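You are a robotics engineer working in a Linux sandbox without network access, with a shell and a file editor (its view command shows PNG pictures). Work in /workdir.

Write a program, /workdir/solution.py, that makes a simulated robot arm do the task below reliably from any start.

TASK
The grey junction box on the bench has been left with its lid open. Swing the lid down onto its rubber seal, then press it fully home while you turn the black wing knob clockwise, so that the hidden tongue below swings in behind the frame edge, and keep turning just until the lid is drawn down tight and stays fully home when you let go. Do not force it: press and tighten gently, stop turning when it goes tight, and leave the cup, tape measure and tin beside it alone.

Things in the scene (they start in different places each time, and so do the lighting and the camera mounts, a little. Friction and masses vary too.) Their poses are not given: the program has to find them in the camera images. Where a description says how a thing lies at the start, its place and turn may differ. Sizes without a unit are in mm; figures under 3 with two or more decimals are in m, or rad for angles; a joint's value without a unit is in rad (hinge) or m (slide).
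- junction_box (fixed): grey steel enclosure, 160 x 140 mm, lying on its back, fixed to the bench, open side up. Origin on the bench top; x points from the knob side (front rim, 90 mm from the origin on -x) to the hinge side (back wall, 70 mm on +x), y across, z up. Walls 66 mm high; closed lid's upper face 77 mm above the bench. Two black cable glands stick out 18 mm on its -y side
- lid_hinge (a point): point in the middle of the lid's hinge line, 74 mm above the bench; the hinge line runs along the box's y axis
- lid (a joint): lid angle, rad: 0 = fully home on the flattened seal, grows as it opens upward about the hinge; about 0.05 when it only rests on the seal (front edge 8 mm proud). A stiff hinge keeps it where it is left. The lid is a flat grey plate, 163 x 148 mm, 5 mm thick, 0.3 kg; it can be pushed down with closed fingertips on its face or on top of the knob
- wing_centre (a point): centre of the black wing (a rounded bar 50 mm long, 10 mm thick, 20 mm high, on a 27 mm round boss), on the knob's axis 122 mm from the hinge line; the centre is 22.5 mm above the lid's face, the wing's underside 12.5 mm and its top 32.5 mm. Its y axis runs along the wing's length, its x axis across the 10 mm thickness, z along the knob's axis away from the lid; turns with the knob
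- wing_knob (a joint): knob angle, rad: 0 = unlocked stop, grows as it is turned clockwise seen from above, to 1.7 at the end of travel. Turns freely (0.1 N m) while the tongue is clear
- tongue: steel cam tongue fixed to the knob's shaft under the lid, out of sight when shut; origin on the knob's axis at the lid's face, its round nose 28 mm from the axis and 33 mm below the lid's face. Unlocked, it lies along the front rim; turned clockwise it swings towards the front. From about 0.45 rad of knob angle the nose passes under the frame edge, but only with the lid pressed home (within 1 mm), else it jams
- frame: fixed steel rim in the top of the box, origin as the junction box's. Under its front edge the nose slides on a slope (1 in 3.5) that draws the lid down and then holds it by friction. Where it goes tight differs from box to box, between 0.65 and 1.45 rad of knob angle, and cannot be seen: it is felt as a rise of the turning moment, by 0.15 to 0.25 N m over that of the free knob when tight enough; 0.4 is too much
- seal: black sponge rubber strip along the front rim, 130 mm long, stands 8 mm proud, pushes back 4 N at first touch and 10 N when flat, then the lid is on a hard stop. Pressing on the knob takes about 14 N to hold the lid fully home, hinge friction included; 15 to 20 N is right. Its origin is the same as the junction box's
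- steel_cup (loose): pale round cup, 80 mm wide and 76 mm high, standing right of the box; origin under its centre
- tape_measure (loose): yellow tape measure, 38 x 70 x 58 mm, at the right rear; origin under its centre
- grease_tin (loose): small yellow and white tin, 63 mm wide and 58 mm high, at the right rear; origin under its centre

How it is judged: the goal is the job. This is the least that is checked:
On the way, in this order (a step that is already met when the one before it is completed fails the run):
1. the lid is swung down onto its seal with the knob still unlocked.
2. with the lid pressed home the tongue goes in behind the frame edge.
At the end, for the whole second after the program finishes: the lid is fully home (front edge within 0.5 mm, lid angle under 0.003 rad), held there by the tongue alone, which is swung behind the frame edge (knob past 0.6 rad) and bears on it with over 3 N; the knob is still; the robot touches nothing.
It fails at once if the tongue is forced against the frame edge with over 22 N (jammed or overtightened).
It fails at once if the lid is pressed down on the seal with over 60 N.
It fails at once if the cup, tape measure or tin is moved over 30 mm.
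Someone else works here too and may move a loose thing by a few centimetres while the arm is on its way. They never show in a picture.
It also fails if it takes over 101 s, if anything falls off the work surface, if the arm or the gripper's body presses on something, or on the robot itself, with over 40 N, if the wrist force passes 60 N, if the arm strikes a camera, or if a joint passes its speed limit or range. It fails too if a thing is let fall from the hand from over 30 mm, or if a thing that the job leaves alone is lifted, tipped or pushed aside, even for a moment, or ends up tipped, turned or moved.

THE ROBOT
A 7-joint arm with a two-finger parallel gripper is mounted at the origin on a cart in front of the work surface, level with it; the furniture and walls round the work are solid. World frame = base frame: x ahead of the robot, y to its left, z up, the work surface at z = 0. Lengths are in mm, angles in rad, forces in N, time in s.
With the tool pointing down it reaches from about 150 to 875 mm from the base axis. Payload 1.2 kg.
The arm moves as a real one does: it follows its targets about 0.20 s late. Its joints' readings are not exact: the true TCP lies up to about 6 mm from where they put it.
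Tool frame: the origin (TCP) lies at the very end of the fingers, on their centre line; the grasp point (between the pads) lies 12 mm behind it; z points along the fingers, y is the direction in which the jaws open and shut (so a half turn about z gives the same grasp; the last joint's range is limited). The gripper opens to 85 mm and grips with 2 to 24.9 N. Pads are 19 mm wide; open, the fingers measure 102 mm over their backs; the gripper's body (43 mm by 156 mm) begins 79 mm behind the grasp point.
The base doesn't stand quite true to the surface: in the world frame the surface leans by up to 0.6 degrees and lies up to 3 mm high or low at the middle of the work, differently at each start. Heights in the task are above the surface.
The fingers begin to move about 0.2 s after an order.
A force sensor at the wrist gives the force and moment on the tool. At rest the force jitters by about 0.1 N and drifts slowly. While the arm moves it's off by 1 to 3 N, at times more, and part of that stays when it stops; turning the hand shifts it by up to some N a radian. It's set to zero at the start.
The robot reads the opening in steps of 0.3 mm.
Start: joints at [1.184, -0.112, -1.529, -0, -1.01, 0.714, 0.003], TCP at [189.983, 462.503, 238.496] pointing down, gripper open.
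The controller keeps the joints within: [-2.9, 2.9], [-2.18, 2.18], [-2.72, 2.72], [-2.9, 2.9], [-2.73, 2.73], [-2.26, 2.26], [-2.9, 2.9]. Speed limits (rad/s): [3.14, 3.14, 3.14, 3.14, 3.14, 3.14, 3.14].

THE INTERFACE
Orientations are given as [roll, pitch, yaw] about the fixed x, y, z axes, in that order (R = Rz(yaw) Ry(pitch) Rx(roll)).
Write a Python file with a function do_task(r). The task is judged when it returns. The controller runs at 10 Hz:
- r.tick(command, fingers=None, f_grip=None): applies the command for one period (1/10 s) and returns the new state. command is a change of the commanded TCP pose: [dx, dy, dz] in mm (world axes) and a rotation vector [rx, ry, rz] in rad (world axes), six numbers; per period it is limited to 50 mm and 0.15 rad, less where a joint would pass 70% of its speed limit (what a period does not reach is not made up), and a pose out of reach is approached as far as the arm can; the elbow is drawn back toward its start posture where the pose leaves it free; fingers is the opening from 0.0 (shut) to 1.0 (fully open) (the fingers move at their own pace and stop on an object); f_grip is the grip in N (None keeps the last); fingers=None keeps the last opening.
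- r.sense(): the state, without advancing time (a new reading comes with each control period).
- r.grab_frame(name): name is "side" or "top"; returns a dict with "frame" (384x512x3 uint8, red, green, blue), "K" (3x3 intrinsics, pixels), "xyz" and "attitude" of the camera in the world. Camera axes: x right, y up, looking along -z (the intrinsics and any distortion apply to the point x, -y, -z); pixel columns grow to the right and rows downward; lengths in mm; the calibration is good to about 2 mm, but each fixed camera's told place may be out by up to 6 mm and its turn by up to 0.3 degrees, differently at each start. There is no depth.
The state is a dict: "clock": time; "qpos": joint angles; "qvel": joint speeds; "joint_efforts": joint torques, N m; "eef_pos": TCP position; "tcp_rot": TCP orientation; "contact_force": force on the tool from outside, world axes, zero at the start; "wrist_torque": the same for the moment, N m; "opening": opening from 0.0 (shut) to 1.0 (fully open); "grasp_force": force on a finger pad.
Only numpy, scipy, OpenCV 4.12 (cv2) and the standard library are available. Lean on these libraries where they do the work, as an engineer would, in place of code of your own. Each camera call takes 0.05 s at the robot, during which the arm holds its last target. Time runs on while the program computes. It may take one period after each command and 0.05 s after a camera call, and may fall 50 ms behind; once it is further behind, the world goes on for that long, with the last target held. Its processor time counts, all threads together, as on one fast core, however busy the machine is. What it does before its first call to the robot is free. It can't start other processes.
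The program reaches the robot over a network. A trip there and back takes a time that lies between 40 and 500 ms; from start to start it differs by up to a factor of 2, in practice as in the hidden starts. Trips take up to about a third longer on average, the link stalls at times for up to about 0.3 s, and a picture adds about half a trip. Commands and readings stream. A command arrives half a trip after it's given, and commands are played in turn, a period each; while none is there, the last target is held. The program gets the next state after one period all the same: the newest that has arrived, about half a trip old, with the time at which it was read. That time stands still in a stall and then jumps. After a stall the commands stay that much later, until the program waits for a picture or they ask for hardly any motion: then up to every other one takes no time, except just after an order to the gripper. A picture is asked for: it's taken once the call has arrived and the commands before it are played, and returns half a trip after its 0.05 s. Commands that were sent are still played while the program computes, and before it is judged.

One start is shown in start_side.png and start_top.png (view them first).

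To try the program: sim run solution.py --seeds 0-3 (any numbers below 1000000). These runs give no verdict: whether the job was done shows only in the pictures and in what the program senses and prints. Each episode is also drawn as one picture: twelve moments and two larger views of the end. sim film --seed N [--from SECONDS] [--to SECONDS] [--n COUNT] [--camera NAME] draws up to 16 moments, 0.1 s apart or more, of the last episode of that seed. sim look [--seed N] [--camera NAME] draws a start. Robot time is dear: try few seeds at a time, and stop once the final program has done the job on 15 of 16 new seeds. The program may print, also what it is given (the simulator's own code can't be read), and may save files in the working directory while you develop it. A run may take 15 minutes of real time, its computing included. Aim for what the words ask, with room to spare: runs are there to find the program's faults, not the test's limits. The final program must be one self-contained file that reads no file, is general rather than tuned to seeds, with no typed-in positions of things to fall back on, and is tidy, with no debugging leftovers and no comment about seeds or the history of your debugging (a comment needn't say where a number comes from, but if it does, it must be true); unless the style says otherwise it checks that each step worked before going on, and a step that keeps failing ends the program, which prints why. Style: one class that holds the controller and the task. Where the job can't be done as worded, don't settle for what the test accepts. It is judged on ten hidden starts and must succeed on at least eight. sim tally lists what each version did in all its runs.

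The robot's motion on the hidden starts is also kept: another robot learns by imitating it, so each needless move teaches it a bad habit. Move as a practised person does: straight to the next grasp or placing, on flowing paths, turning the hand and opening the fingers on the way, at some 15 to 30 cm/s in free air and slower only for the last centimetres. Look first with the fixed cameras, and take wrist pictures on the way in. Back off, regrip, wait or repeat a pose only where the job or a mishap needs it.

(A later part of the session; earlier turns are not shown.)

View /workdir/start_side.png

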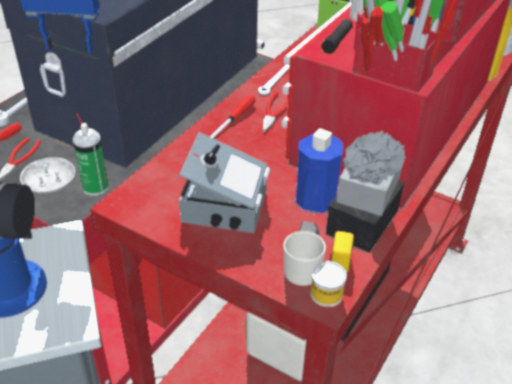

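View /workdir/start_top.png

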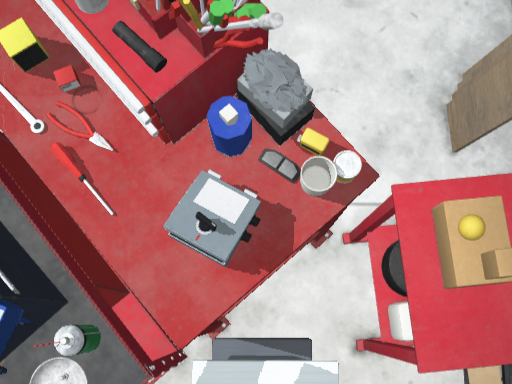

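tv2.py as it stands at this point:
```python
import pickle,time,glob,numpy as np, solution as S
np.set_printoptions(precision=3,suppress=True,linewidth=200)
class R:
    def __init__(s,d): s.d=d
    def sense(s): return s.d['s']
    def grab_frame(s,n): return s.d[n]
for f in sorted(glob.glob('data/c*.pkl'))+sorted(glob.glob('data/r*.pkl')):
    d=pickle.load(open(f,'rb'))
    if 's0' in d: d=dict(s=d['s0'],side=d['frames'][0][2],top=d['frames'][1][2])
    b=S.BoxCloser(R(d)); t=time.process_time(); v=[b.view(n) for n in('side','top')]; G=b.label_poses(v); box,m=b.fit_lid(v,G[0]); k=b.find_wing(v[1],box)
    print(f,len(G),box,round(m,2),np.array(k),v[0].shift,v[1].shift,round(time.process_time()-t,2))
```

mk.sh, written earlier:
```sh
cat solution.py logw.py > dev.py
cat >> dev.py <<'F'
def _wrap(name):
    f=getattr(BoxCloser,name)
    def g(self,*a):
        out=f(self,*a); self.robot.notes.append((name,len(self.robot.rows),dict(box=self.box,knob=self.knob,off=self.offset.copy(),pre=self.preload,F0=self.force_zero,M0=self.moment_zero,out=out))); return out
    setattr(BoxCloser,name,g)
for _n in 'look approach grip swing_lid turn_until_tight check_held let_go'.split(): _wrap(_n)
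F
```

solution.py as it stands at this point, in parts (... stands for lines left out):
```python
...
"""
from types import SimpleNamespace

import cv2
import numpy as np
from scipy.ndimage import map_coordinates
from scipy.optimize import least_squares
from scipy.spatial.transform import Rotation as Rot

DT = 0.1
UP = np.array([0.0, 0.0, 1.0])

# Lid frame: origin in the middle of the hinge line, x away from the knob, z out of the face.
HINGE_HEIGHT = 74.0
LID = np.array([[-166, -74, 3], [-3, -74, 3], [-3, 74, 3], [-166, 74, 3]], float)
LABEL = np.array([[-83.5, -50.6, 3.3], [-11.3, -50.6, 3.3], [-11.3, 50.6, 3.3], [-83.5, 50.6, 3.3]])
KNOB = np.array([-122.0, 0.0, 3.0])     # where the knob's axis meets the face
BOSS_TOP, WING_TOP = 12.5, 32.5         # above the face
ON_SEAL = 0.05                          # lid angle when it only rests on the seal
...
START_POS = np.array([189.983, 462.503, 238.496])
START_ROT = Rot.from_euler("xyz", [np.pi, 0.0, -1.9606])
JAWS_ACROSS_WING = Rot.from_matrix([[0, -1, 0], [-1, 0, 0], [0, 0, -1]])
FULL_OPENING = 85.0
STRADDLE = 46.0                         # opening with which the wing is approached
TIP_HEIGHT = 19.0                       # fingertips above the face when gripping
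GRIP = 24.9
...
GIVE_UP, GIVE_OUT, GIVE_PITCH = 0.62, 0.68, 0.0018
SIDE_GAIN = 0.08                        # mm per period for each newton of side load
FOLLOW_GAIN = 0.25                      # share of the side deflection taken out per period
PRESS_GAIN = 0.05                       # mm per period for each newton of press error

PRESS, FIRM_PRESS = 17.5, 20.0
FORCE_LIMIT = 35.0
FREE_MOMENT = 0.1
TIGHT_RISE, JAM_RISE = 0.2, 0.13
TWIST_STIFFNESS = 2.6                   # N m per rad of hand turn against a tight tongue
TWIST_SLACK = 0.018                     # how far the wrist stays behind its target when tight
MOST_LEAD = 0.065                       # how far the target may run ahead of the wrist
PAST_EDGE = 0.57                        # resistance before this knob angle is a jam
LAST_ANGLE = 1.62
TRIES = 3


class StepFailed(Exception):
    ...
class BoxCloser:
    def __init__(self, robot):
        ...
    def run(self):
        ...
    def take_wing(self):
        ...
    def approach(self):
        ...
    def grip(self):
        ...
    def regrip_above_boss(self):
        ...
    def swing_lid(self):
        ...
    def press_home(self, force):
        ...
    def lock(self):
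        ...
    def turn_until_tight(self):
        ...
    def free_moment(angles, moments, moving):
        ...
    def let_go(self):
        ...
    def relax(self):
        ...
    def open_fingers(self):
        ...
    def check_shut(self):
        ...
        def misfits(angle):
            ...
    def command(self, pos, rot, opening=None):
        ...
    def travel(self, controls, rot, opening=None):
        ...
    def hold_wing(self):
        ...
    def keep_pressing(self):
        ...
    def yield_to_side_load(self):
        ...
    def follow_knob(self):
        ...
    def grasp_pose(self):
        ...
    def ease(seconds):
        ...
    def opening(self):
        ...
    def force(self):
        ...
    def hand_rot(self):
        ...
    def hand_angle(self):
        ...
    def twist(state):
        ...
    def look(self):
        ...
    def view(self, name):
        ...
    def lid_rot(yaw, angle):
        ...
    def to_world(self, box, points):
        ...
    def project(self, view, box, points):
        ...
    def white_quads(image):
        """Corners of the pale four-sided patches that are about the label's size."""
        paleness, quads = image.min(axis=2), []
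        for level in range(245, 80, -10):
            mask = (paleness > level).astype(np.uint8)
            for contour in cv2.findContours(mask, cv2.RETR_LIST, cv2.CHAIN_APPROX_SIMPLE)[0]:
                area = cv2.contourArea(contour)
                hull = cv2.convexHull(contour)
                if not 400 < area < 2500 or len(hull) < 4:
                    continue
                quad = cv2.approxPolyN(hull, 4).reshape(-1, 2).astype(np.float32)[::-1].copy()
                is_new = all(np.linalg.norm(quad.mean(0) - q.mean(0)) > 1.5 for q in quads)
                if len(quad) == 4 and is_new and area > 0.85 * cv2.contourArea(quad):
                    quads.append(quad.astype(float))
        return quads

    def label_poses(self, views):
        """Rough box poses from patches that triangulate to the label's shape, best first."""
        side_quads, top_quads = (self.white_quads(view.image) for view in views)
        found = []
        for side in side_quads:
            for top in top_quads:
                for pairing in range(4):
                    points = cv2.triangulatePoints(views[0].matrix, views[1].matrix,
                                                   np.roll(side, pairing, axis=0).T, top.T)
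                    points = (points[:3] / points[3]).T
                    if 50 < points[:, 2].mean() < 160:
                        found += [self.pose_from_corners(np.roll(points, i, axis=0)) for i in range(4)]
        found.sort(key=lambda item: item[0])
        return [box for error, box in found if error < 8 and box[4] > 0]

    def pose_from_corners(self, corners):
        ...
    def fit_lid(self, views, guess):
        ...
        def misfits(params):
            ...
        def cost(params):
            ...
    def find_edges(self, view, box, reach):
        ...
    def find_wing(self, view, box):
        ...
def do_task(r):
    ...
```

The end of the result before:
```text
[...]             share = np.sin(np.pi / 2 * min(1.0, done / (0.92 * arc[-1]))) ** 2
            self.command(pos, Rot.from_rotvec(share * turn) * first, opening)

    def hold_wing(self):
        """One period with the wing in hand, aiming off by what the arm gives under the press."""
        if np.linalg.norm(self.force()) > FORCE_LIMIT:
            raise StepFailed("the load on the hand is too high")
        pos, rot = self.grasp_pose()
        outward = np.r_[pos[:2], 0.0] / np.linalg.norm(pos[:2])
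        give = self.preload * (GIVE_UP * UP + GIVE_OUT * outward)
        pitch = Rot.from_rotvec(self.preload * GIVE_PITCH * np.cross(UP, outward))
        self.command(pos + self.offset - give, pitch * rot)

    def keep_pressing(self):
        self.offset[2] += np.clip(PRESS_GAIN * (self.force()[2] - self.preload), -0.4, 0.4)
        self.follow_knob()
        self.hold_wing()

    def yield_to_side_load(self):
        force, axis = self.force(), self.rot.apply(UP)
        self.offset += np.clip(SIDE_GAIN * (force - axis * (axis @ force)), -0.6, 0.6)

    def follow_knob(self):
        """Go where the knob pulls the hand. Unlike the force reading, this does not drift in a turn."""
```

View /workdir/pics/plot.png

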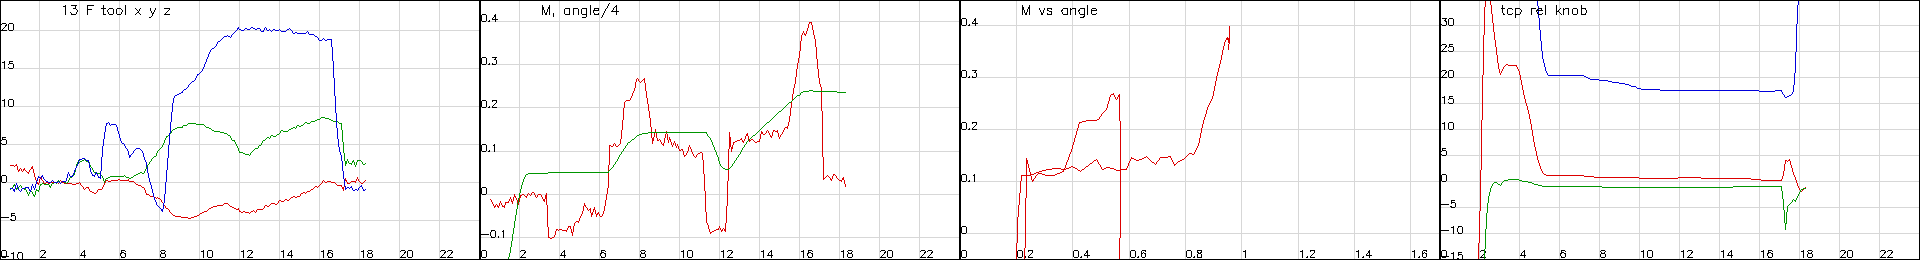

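```bash
cd /workdir; sed -i 's/TWIST_SLACK = 0.018/TWIST_SLACK = 0.015/' solution.py; mkdir -p looks; for s in $(seq 200 239); do for c in side top; do p=$(sim look --seed $s --camera $c | sed 's/picture: //'); cp $p looks/${c}_$s.png; done; done
cat > tl.py <<'E'
import cv2,numpy as np,solution as S
for c,(x0,y0) in dict(side=(110,85),top=(110,125)).items():
    T=[]
    for s in range(200,240):
        im=cv2.imread(f'looks/{c}_{s}.png'); Q=S.BoxCloser.white_quads(im[...,::-1])
        for q in Q: cv2.polylines(im,[q.round().astype(np.int32)],True,(0,200,0))
        t=im[y0:y0+190,x0:x0+200].copy(); cv2.putText(t,f'{s} {len(Q)}',(2,12),0,.45,(0,255,255)); T.append(t)
    cv2.imwrite(f'pics/m_{c}.png',np.vstack([np.hstack(T[i:i+10]) for i in range(0,40,10)]))
cv2.imwrite('pics/m.png',np.vstack([cv2.imread('pics/m_side.png'),cv2.imread('pics/m_top.png')]))
E
python3 tl.py
```

View /workdir/pics/m.png

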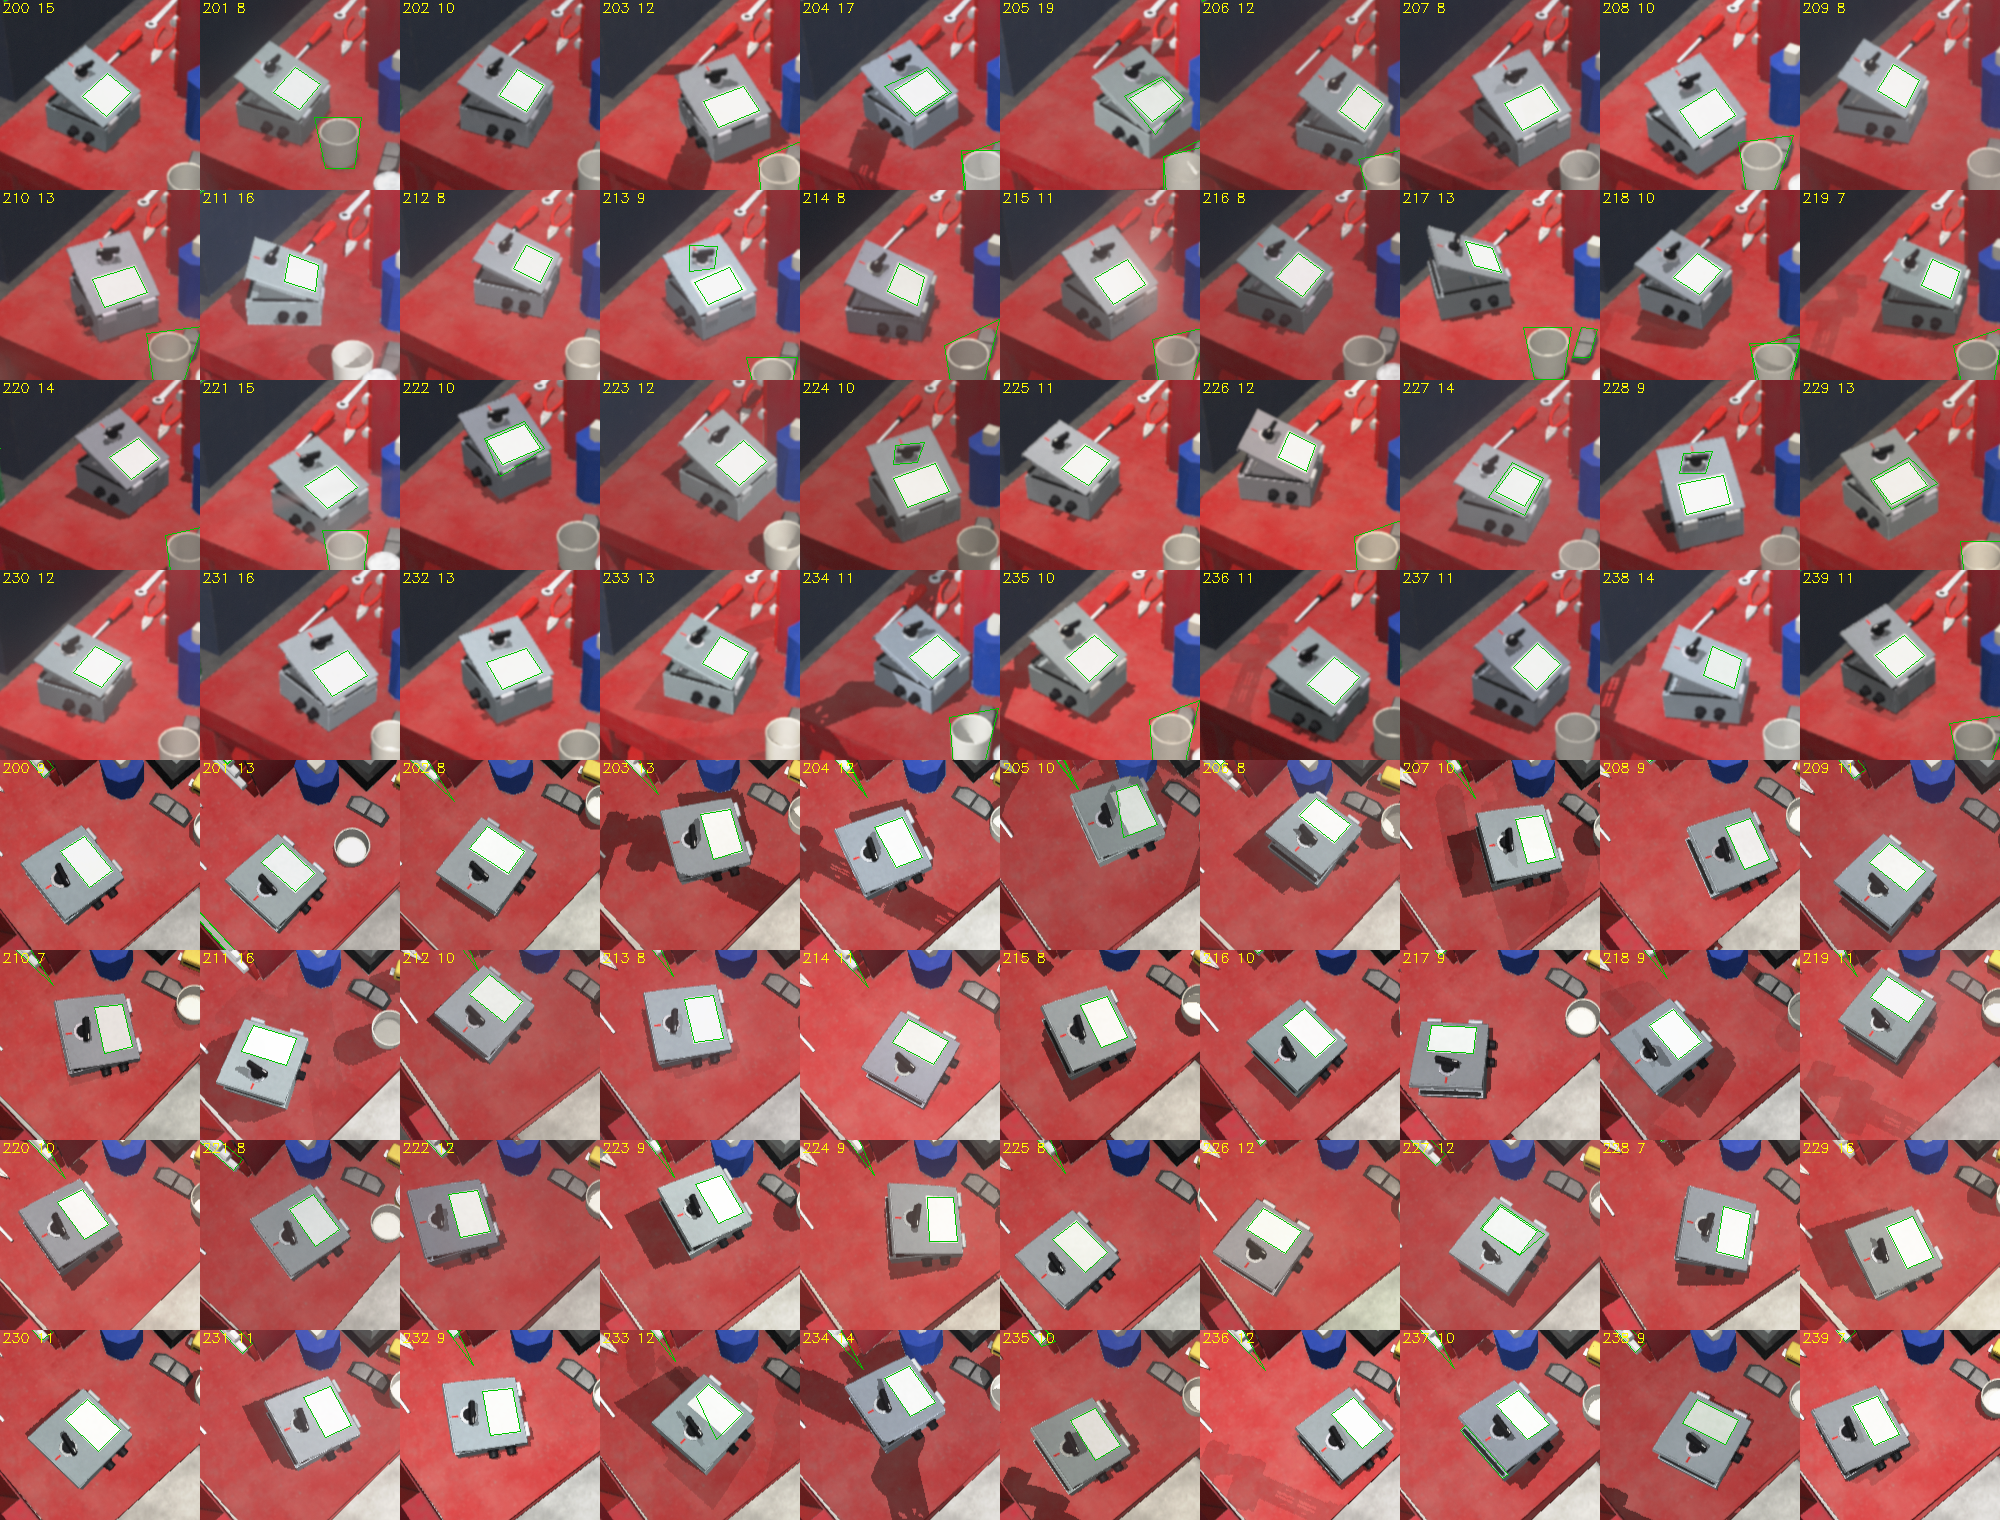

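```bash
cd /workdir; python3 - <<'E'
s=open('solution.py').read()
def rep(a,b):
    global s
    assert s.count(a)==1,a
    s=s.replace(a,b)
rep("if not 400 < area < 2500","if not 250 < area < 2500")
rep('''                is_new = all(np.linalg.norm(quad.mean(0) - q.mean(0)) > 1.5 for q in quads)
                if len(quad) == 4 and is_new and area > 0.85 * cv2.contourArea(quad):
                    quads.append(quad.astype(float))
''','''                if len(quad) < 4 or area < 0.8 * cv2.contourArea(quad):
                    continue
                if all(cdist(quad, known).min(axis=1).max() > 2.5 for known in quads):
                    quads.append(quad.astype(float))
''')
rep("from scipy.spatial.transform","from scipy.spatial.distance import cdist\nfrom scipy.spatial.transform")
rep('''                    points = (points[:3] / points[3]).T
                    if 50 < points[:, 2].mean() < 160:
''','''                    points = (points[:3] / points[3]).T
                    if 40 < points[:, 2].min() and points[:, 2].max() < 180:
''')
open('solution.py','w').write(s)
E
python3 tv2.py; python3 - <<'E'
import cv2,numpy as np,solution as S
T=[]
for c,s,x,y in (('top',205,170,130),('top',233,150,150),('side',217,110,90),('side',205,190,110)):
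    im=cv2.imread(f'looks/{c}_{s}.png'); Q=S.BoxCloser.white_quads(im[...,::-1]); b=cv2.resize(im[y:y+120,x:x+120],None,fx=4,fy=4,interpolation=2)
    for q in Q: cv2.polylines(b,[((q-[x,y]+.5)*4).round().astype(np.int32)],True,(0,200,0))
    T.append(b)
cv2.imwrite('pics/m.png',np.hstack(T))
E
```

View /workdir/pics/m.png

```text
data/c0.pkl 2 [547.884  11.312  74.754  -1.086   0.515] 0.17 [0.12  0.939] [-1.626 -0.734] [-0.242 -2.413] 0.37
data/c1.pkl 6 [470.234 214.678  73.089  -0.186   0.376] 0.24 [0.16  0.918] [2.262 1.104] [-2.924  1.419] 0.47
data/c2.pkl 4 [518.103  98.039  74.988  -0.699   0.432] 0.23 [0.14  0.905] [-0.801 -2.574] [-0.217 -1.596] 0.62
data/c3.pkl 5 [522.786 179.243  73.39   -0.24    0.297] 0.26 [0.14  0.906] [ 0.566 -0.093] [-1.686  0.163] 0.37
data/c4.pkl 2 [477.897 148.743  73.624  -1.3     0.47 ] 0.1 [0.2   0.942] [ 0.213 -0.553] [0.122 0.698] 0.22
data/c5.pkl 2 [526.11  148.155  74.092  -1.278   0.332] 0.23 [0.18  0.922] [-0.604 -1.663] [-0.175 -0.461] 0.28
data/c6.pkl 4 [574.957 136.387  74.166  -0.488   0.541] 0.18 [0.22  0.937] [ 0.536 -2.43 ] [1.372 0.758] 0.27
data/c7.pkl 3 [471.061 207.161  73.746  -0.324   0.462] 0.19 [0.18  0.911] [-1.507 -1.637] [-0.545 -1.514] 0.25
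data/r0.pkl 4 [518.103  98.039  74.988  -0.699   0.432] 0.23 [0.14  0.905] [-0.801 -2.574] [-0.217 -1.596] 0.45
data/r1.pkl 2 [547.884  11.312  74.754  -1.086   0.515] 0.17 [0.12  0.939] [-1.626 -0.734] [-0.242 -2.413] 0.28
data/r10.pkl 3 [506.82   13.304  73.378  -0.795   0.362] 0.2 [0.14  0.917] [-0.226  0.214] [-1.269 -1.137] 0.3
data/r11.pkl 7 [480.781  87.758  73.469  -1.239   0.386] 0.16 [0.06  0.929] [-1.117 -0.294] [ 0.078 -0.632] 0.35
data/r12.pkl 2 [454.589  52.761  74.188  -1.6     0.383] 0.23 [0.06 0.94] [-1.536 -0.191] [-0.886 -2.052] 0.4
data/r13.pkl 2 [477.897 148.743  73.624  -1.3     0.47 ] 0.1 [0.2   0.942] [ 0.213 -0.553] [0.122 0.698] 0.3
data/r2.pkl 6 [470.234 214.678  73.089  -0.186   0.376] 0.24 [0.16  0.918] [2.262 1.104] [-2.924  1.419] 0.44
data/r3.pkl 4 [574.957 136.387  74.166  -0.488   0.541] 0.18 [0.22  0.937] [ 0.536 -2.43 ] [1.372 0.758] 0.33
data/r4.pkl 2 [526.11  148.155  74.092  -1.278   0.332] 0.23 [0.18  0.922] [-0.604 -1.663] [-0.175 -0.461] 0.35
data/r5.pkl 2 [477.897 148.743  73.624  -1.3     0.47 ] 0.1 [0.2   0.942] [ 0.213 -0.553] [0.122 0.698] 0.3
data/r6.pkl 5 [522.786 179.243  73.39   -0.24    0.297] 0.26 [0.14  0.906] [ 0.566 -0.093] [-1.686  0.163] 0.4
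data/r7.pkl 2 [477.897 148.743  73.624  -1.3     0.47 ] 0.1 [0.2   0.942] [ 0.213 -0.553] [0.122 0.698] 0.28
data/r8.pkl 3 [471.061 207.161  73.746  -0.324   0.462] 0.19 [0.18  0.911] [-1.507 -1.637] [-0.545 -1.514] 0.32
data/r9.pkl 8 [564.682  52.418  72.407  -0.777   0.48 ] 0.17 [0.12  0.893] [-0.925  4.033] [-3.292 -1.968] 0.38
```

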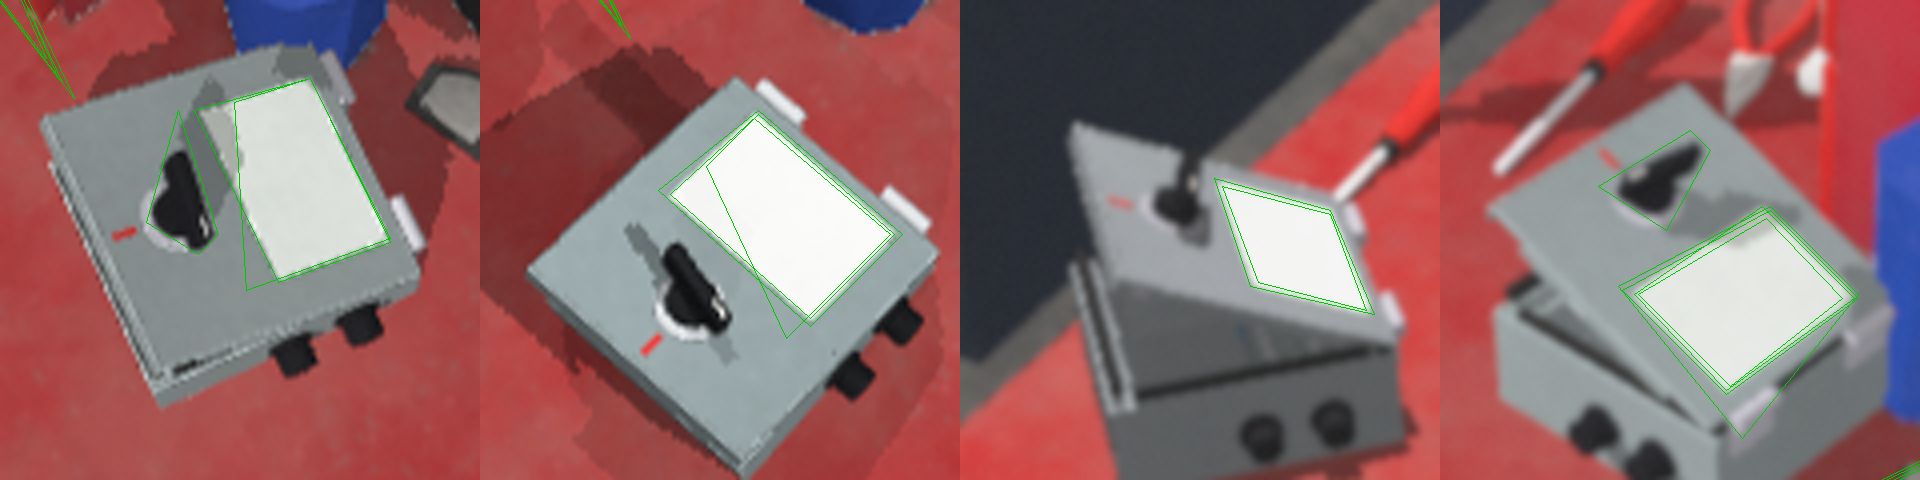

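```bash
cd /workdir; sh mk.sh; for s in 205 217 233; do sim run dev.py --seeds $s-$s; done; python3 plot.py 14 15 16; sim film --seed 205 --from 2.5 --to 6 --n 8 --camera side
```

View /workdir/pics/plot.png

```text
seed 205: ran (16.7 s, 0.2 s of it while the program computed)
  peaks (forces smoothed over 0.04 s; joint_speed as a share of its limit): {'wrist_N': 17.32, 'joint_speed': 0.27}
  printed:
    Tight at 1.14 rad: moment up 0.19 N m, pressing 17 N.
    Done: the lid is home and locked.
    log 14
seed 205 drawn, picture: /workdir/pics/film_23_205.png
1 run
seed 217: ran (16.36 s, 0.21 s of it while the program computed)
  peaks (forces smoothed over 0.04 s; joint_speed as a share of its limit): {'wrist_N': 18.53, 'joint_speed': 0.3}
  printed:
    Tight at 0.83 rad: moment up 0.19 N m, pressing 18 N.
    Done: the lid is home and locked.
    log 15
seed 217 drawn, picture: /workdir/pics/film_24_217.png
1 run
seed 233: ran (16.46 s, 0.33 s of it while the program computed)
  peaks (forces smoothed over 0.04 s; joint_speed as a share of its limit): {'wrist_N': 21.33, 'joint_speed': 0.28}
  printed:
    Tight at 0.84 rad: moment up 0.18 N m, pressing 17 N.
    Done: the lid is home and locked.
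    log 16
seed 233 drawn, picture: /workdir/pics/film_25_233.png
1 run
14 [('approach', 3.3), ('grip', 4.3), ('swing_lid', 6.7), ('turn_until_tight', 12.9), ('relax', 13.5), ('let_go', 15.0), ('check_shut', 15.0)] 
   box [550.8  39.5] [-1.07, 0.41] k0 0.14 open 9.8 axis/e [-0.5 -1.3  1. ] h [18.5 18.3 18.4] tight 1.14 free 0.094 rise 0.200 end 0.190 tilt 0.1 Fend [0.4 0.3 9.2] Fafter [ 1.2 -0.3  0.7] Mafter -0.011 minFz -0.0 seen None
15 [('approach', 2.8), ('grip', 3.5), ('swing_lid', 7.0), ('turn_until_tight', 12.5), ('relax', 13.1), ('let_go', 14.7), ('check_shut', 14.7)] 
   box [482.3 222.3] [-0.06, 0.48] k0 0.2 open 10.0 axis/e [-0.7 -5.3  3.8] h [16.6 16.3 16.4] tight 0.83 free 0.119 rise 0.207 end 0.162 tilt 0.2 Fend [-1.7 -2.1 10.7] Fafter [-1.  -0.3 -0.8] Mafter 0.008 minFz -1.2 seen None
16 [('approach', 3.2), ('grip', 4.1), ('swing_lid', 6.5), ('turn_until_tight', 12.5), ('relax', 13.1), ('let_go', 14.7), ('check_shut', 14.7)] 
   box [517.5  88.9] [-0.66, 0.34] k0 0.22 open 10.0 axis/e [-2.5 -2.2  3. ] h [19.6 19.5 19.6] tight 0.84 free 0.114 rise 0.198 end 0.147 tilt 0.2 Fend [ 0.4  3.2 10.6] Fafter [0.1 0.4 0.2] Mafter 0.024 minFz -0.9 seen None
picture: /workdir/pics/part_0_205.png
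```

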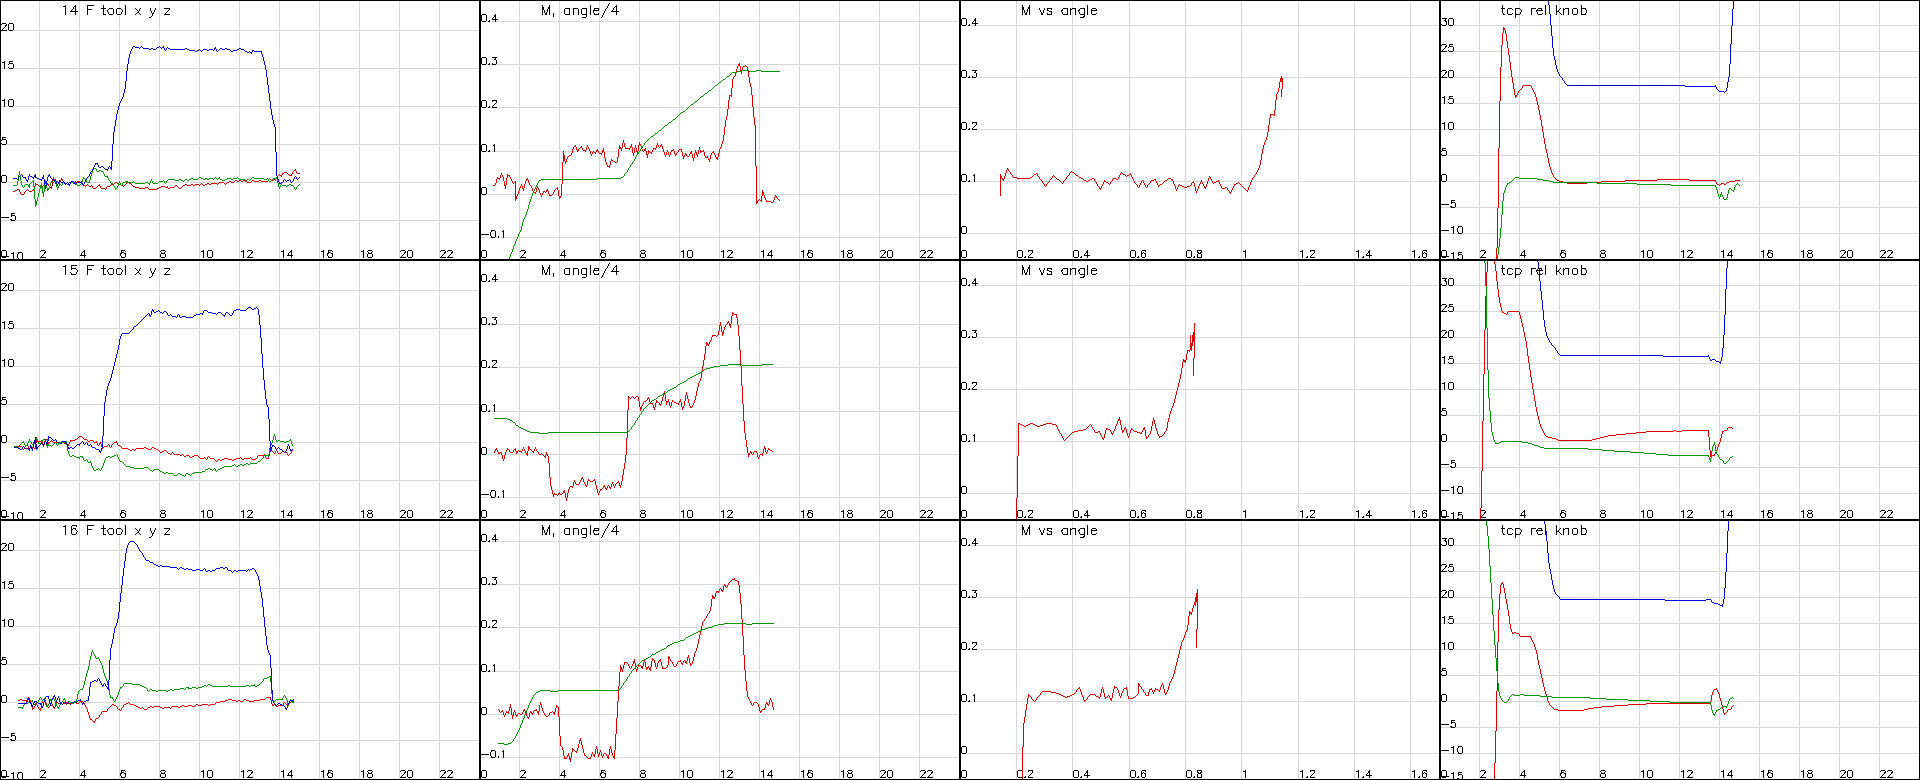

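View /workdir/pics/part_0_205.png

```bash
cd /workdir; sim run solution.py --seeds 5000-5007
```

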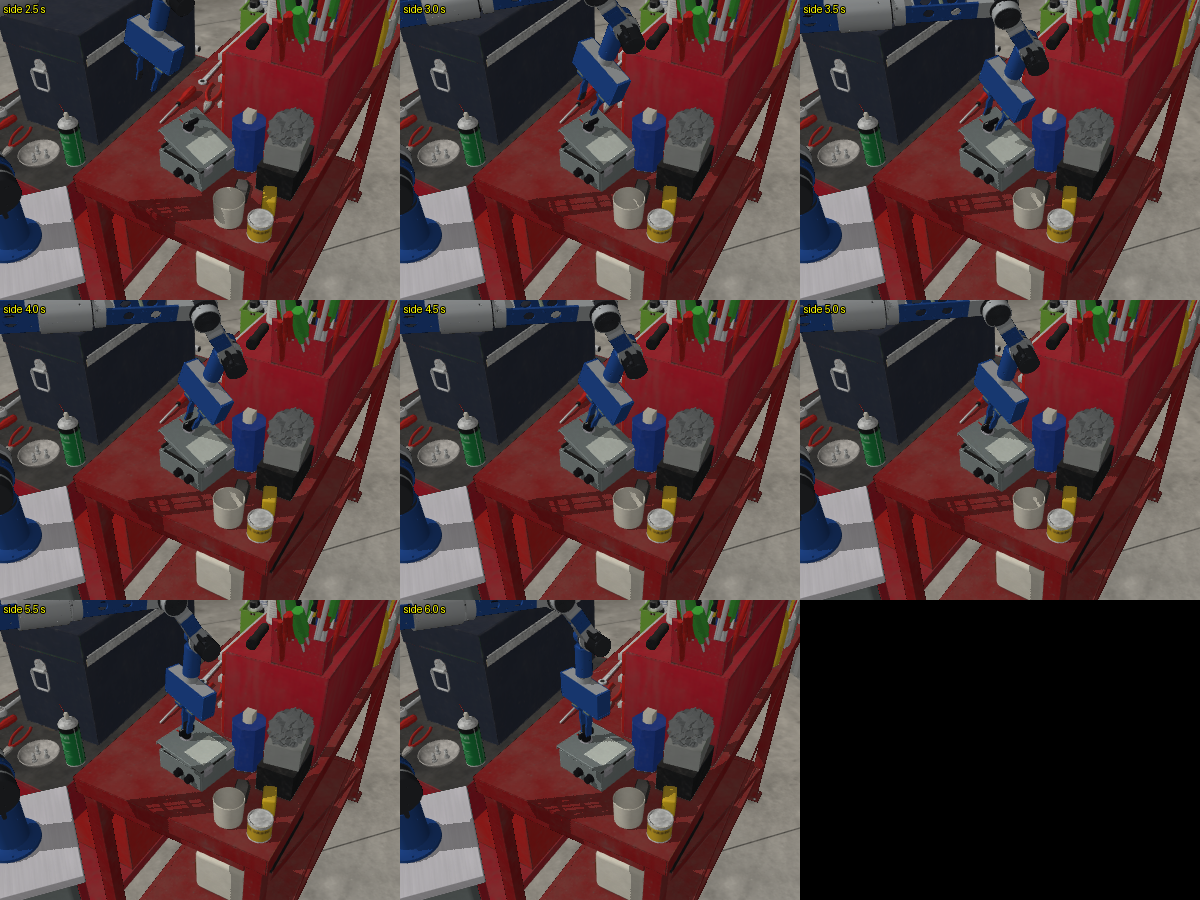

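```text
seed 5000: ran (19.72 s, 0.34 s of it while the program computed)
  peaks (forces smoothed over 0.04 s; joint_speed as a share of its limit): {'wrist_N': 22.51, 'joint_speed': 0.31}
  printed:
    Tight at 1.26 rad: moment up 0.19 N m, pressing 17 N.
    Done: the lid is home and locked.
seed 5001: ran (20.07 s, 0.14 s of it while the program computed)
  peaks (forces smoothed over 0.04 s; joint_speed as a share of its limit): {'wrist_N': 17.08, 'joint_speed': 0.31}
  printed:
    Tight at 1.28 rad: moment up 0.18 N m, pressing 17 N.
    Done: the lid is home and locked.
seed 5002: ran (20.16 s, 0.12 s of it while the program computed)
  peaks (forces smoothed over 0.04 s; joint_speed as a share of its limit): {'wrist_N': 20.67, 'joint_speed': 0.3}
  printed:
    Tight at 1.30 rad: moment up 0.19 N m, pressing 17 N.
    Done: the lid is home and locked.
seed 5003: ran (16.42 s, 0.18 s of it while the program computed)
  peaks (forces smoothed over 0.04 s; joint_speed as a share of its limit): {'wrist_N': 19.09, 'joint_speed': 0.3}
  printed:
    Tight at 0.98 rad: moment up 0.18 N m, pressing 17 N.
    Done: the lid is home and locked.
seed 5004: ran (17.19 s, 0.27 s of it while the program computed)
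  peaks (forces smoothed over 0.04 s; joint_speed as a share of its limit): {'wrist_N': 18.88, 'joint_speed': 0.31}
  printed:
    Tight at 1.07 rad: moment up 0.18 N m, pressing 17 N.
    Done: the lid is home and locked.
seed 5005: ran (18.11 s, 0.16 s of it while the program computed)
  peaks (forces smoothed over 0.04 s; joint_speed as a share of its limit): {'wrist_N': 18.21, 'joint_speed': 0.31}
  printed:
    Tight at 1.18 rad: moment up 0.19 N m, pressing 17 N.
    Done: the lid is home and locked.
seed 5006: ran (18.12 s, 0.11 s of it while the program computed)
  peaks (forces smoothed over 0.04 s; joint_speed as a share of its limit): {'wrist_N': 17.48, 'joint_speed': 0.34}
  printed:
    Tight at 1.11 rad: moment up 0.19 N m, pressing 17 N.
    Done: the lid is home and locked.
seed 5007: ran (16.35 s, 0.29 s of it while the program computed)
  peaks (forces smoothed over 0.04 s; joint_speed as a share of its limit): {'wrist_N': 16.28, 'joint_speed': 0.31}
  printed:
    Tight at 1.01 rad: moment up 0.18 N m, pressing 17 N.
    Done: the lid is home and locked.
seed 5000 drawn, picture: /workdir/pics/film_33_5000.png
seed 5001 drawn, picture: /workdir/pics/film_33_5001.png
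seed 5002 drawn, picture: /workdir/pics/film_33_5002.png
seed 5003 drawn, picture: /workdir/pics/film_33_5003.png
seed 5004 drawn, picture: /workdir/pics/film_33_5004.png
seed 5005 drawn, picture: /workdir/pics/film_33_5005.png
seed 5006 drawn, picture: /workdir/pics/film_33_5006.png
seed 5007 drawn, picture: /workdir/pics/film_33_5007.png
8 run
```

```bash
cd /workdir; sim run solution.py --seeds 5008-5015 | grep -v drawn; sim tally; python3 - <<'E'
import cv2,glob,numpy as np
T=[]
for s in range(5000,5016):
    im=cv2.imread(glob.glob(f'pics/film_*_{s}.png')[-1]); t=cv2.resize(im[675+120:675+340,600+130:600+430],None,fx=1.6,fy=1.6,interpolation=2); cv2.putText(t,str(s),(4,18),0,.6,(0,255,255),2); T.append(t)
cv2.imwrite('pics/ends.png',np.vstack([np.hstack(T[i:i+4]) for i in range(0,16,4)]))
E
```

View /workdir/pics/ends.png

```text
seed 5008: ran (17.61 s, 0.26 s of it while the program computed)
  peaks (forces smoothed over 0.04 s; joint_speed as a share of its limit): {'wrist_N': 18.83, 'joint_speed': 0.27}
  printed:
    Tight at 1.35 rad: moment up 0.18 N m, pressing 19 N.
    Done: the lid is home and locked.
seed 5009: ran (17.72 s, 0.24 s of it while the program computed)
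  peaks (forces smoothed over 0.04 s; joint_speed as a share of its limit): {'wrist_N': 18.1, 'joint_speed': 0.31}
  printed:
    Tight at 1.13 rad: moment up 0.18 N m, pressing 17 N.
    Done: the lid is home and locked.
seed 5010: ran (16.6 s, 0.22 s of it while the program computed)
  peaks (forces smoothed over 0.04 s; joint_speed as a share of its limit): {'wrist_N': 16.37, 'joint_speed': 0.32}
  printed:
    Tight at 0.93 rad: moment up 0.18 N m, pressing 17 N.
    Done: the lid is home and locked.
seed 5011: ran (16.17 s, 0.14 s of it while the program computed)
  peaks (forces smoothed over 0.04 s; joint_speed as a share of its limit): {'wrist_N': 17.37, 'joint_speed': 0.35}
  printed:
    Tight at 0.99 rad: moment up 0.19 N m, pressing 17 N.
    Done: the lid is home and locked.
seed 5012: ran (15.87 s, 0.26 s of it while the program computed)
  peaks (forces smoothed over 0.04 s; joint_speed as a share of its limit): {'wrist_N': 19.08, 'joint_speed': 0.29}
  printed:
    Tight at 0.96 rad: moment up 0.18 N m, pressing 17 N.
    Done: the lid is home and locked.
seed 5013: ran (17.95 s, 0.16 s of it while the program computed)
  peaks (forces smoothed over 0.04 s; joint_speed as a share of its limit): {'wrist_N': 18.4, 'joint_speed': 0.31}
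  printed:
    Tight at 1.21 rad: moment up 0.18 N m, pressing 17 N.
    Done: the lid is home and locked.
seed 5014: ran (18.12 s, 0.45 s of it while the program computed)
  peaks (forces smoothed over 0.04 s; joint_speed as a share of its limit): {'wrist_N': 23.5, 'joint_speed': 0.35}
  printed:
    Tight at 1.18 rad: moment up 0.18 N m, pressing 18 N.
    Done: the lid is home and locked.
seed 5015: ran (16.02 s, 0.17 s of it while the program computed)
  peaks (forces smoothed over 0.04 s; joint_speed as a share of its limit): {'wrist_N': 23.78, 'joint_speed': 0.32}
  printed:
    Tight at 0.94 rad: moment up 0.18 N m, pressing 17 N.
    Done: the lid is home and locked.
8 run
version 1, cap.py: 8 runs, on seeds 0-7; peak wrist force 0 N, highest fall 0 mm, largest shift of a thing to be left alone 0 mm
version 2, e1.py: 1 runs, on seeds 2; peak wrist force 16 N, highest fall 0 mm, largest shift of a thing to be left alone 0 mm
version 3, dev.py: 3 runs, on seeds 0-1,6; peak wrist force 20 N, highest fall 0 mm, largest shift of a thing to be left alone 0 mm
version 4, dev.py: 3 runs, on seeds 3-5; peak wrist force 20 N, highest fall 0 mm, largest shift of a thing to be left alone 0 mm
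version 5, fa.py: 1 runs, on seeds 4; peak wrist force 8 N, highest fall 0 mm, largest shift of a thing to be left alone 0 mm
version 6, fb.py: 1 runs, on seeds 7; peak wrist force 19 N, highest fall 0 mm, largest shift of a thing to be left alone 0 mm
version 7, dev.py: 4 runs, on seeds 100-103; peak wrist force 19 N, highest fall 0 mm, largest shift of a thing to be left alone 0 mm
version 8, fa.py: 1 runs, on seeds 4; peak wrist force 21 N, highest fall 0 mm, largest shift of a thing to be left alone 0 mm
version 9, dev.py: 3 runs, on seeds 205,217,233; peak wrist force 21 N, highest fall 0 mm, largest shift of a thing to be left alone 0 mm
version 10, solution.py as it stands: 16 runs, on seeds 5000-5015; peak wrist force 24 N, highest fall 0 mm, largest shift of a thing to be left alone 0 mm
```

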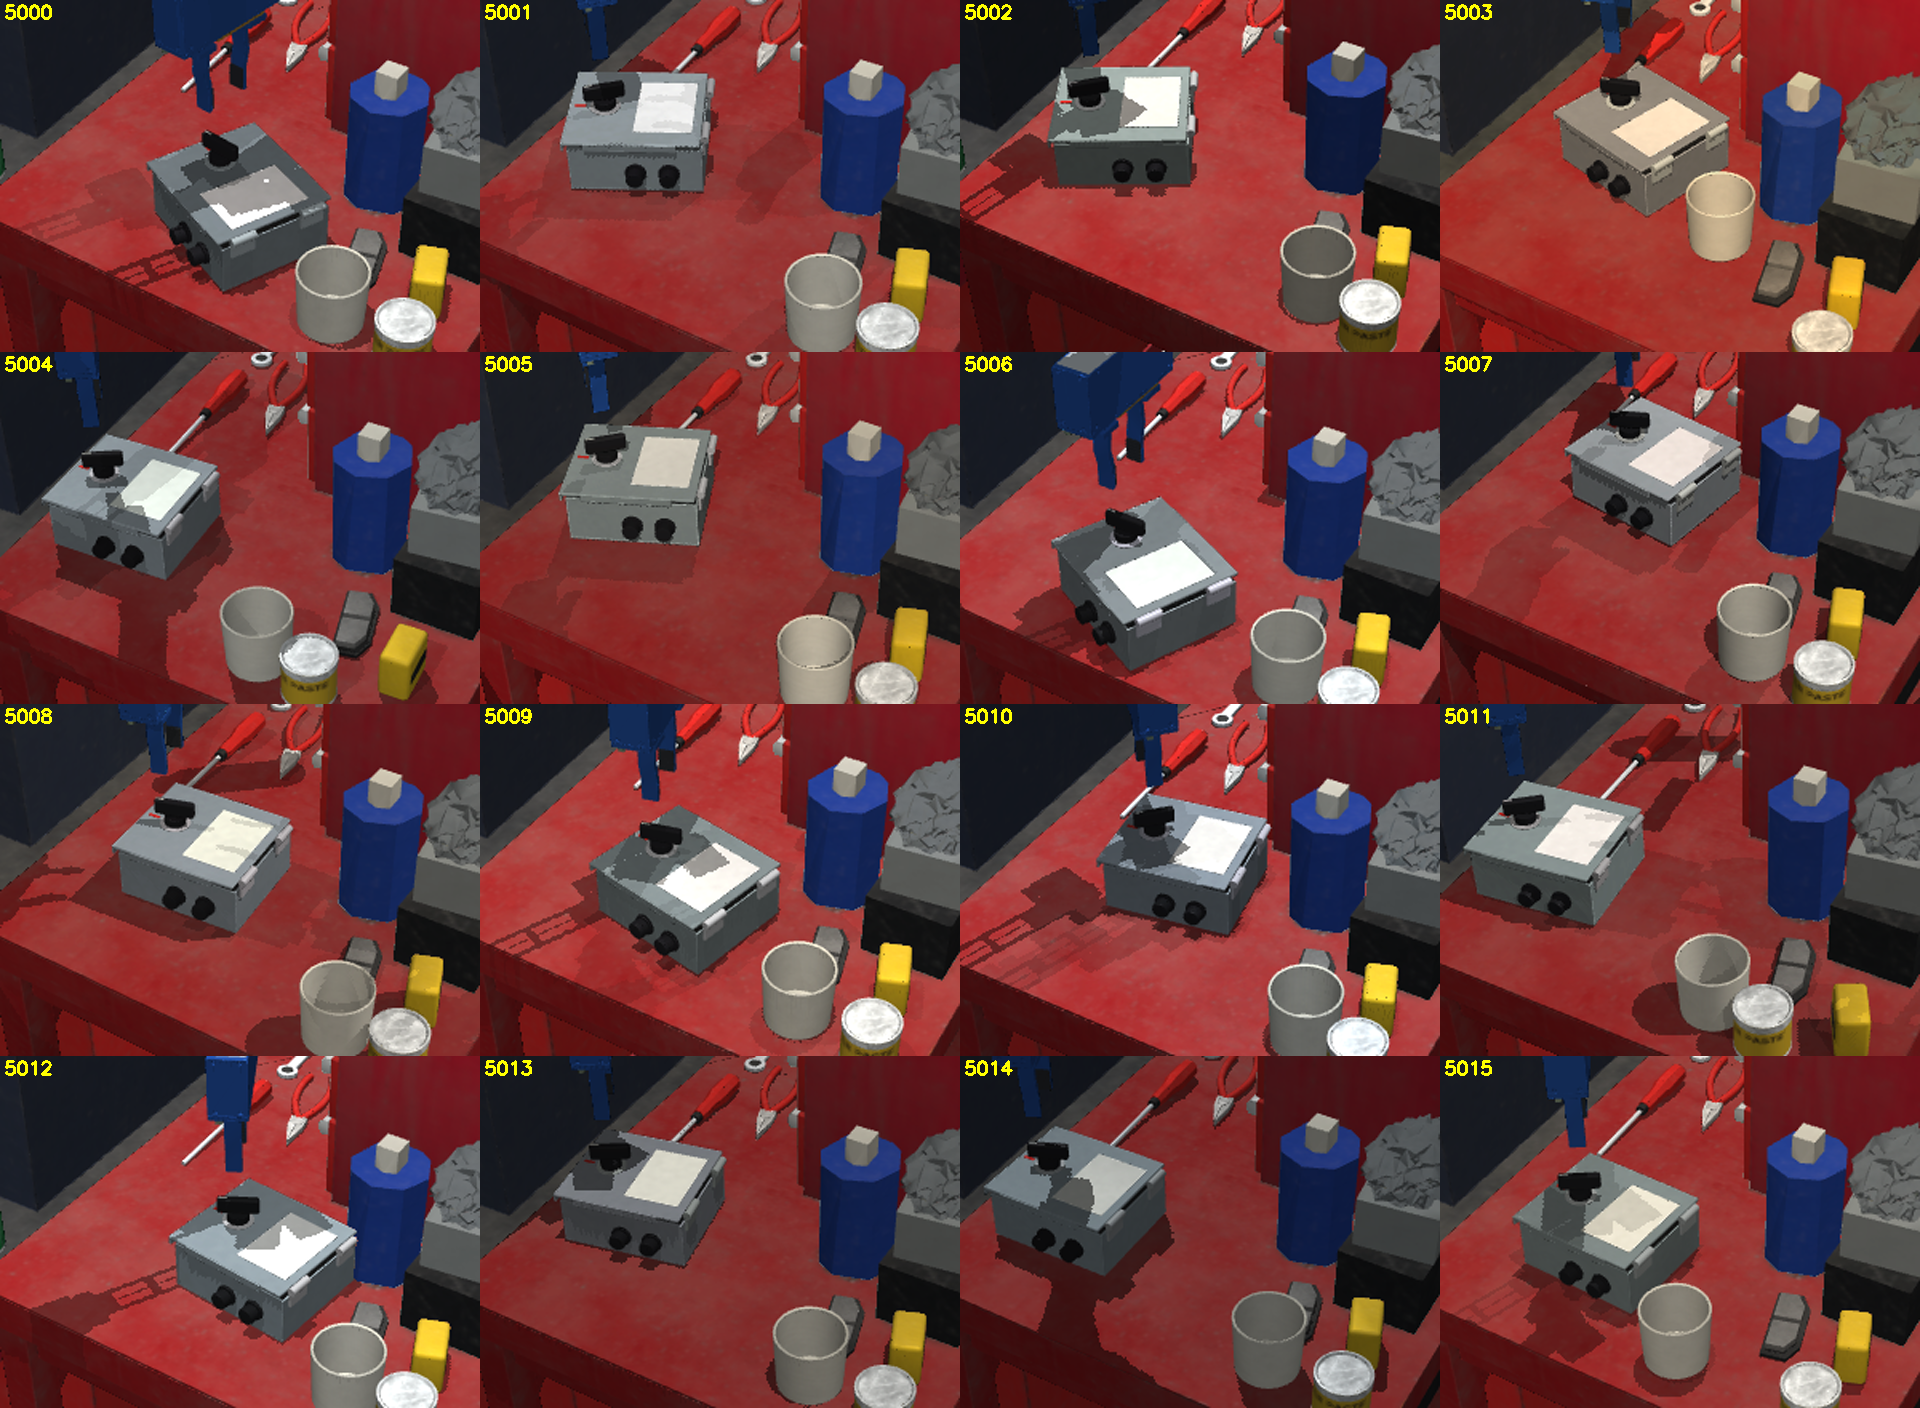

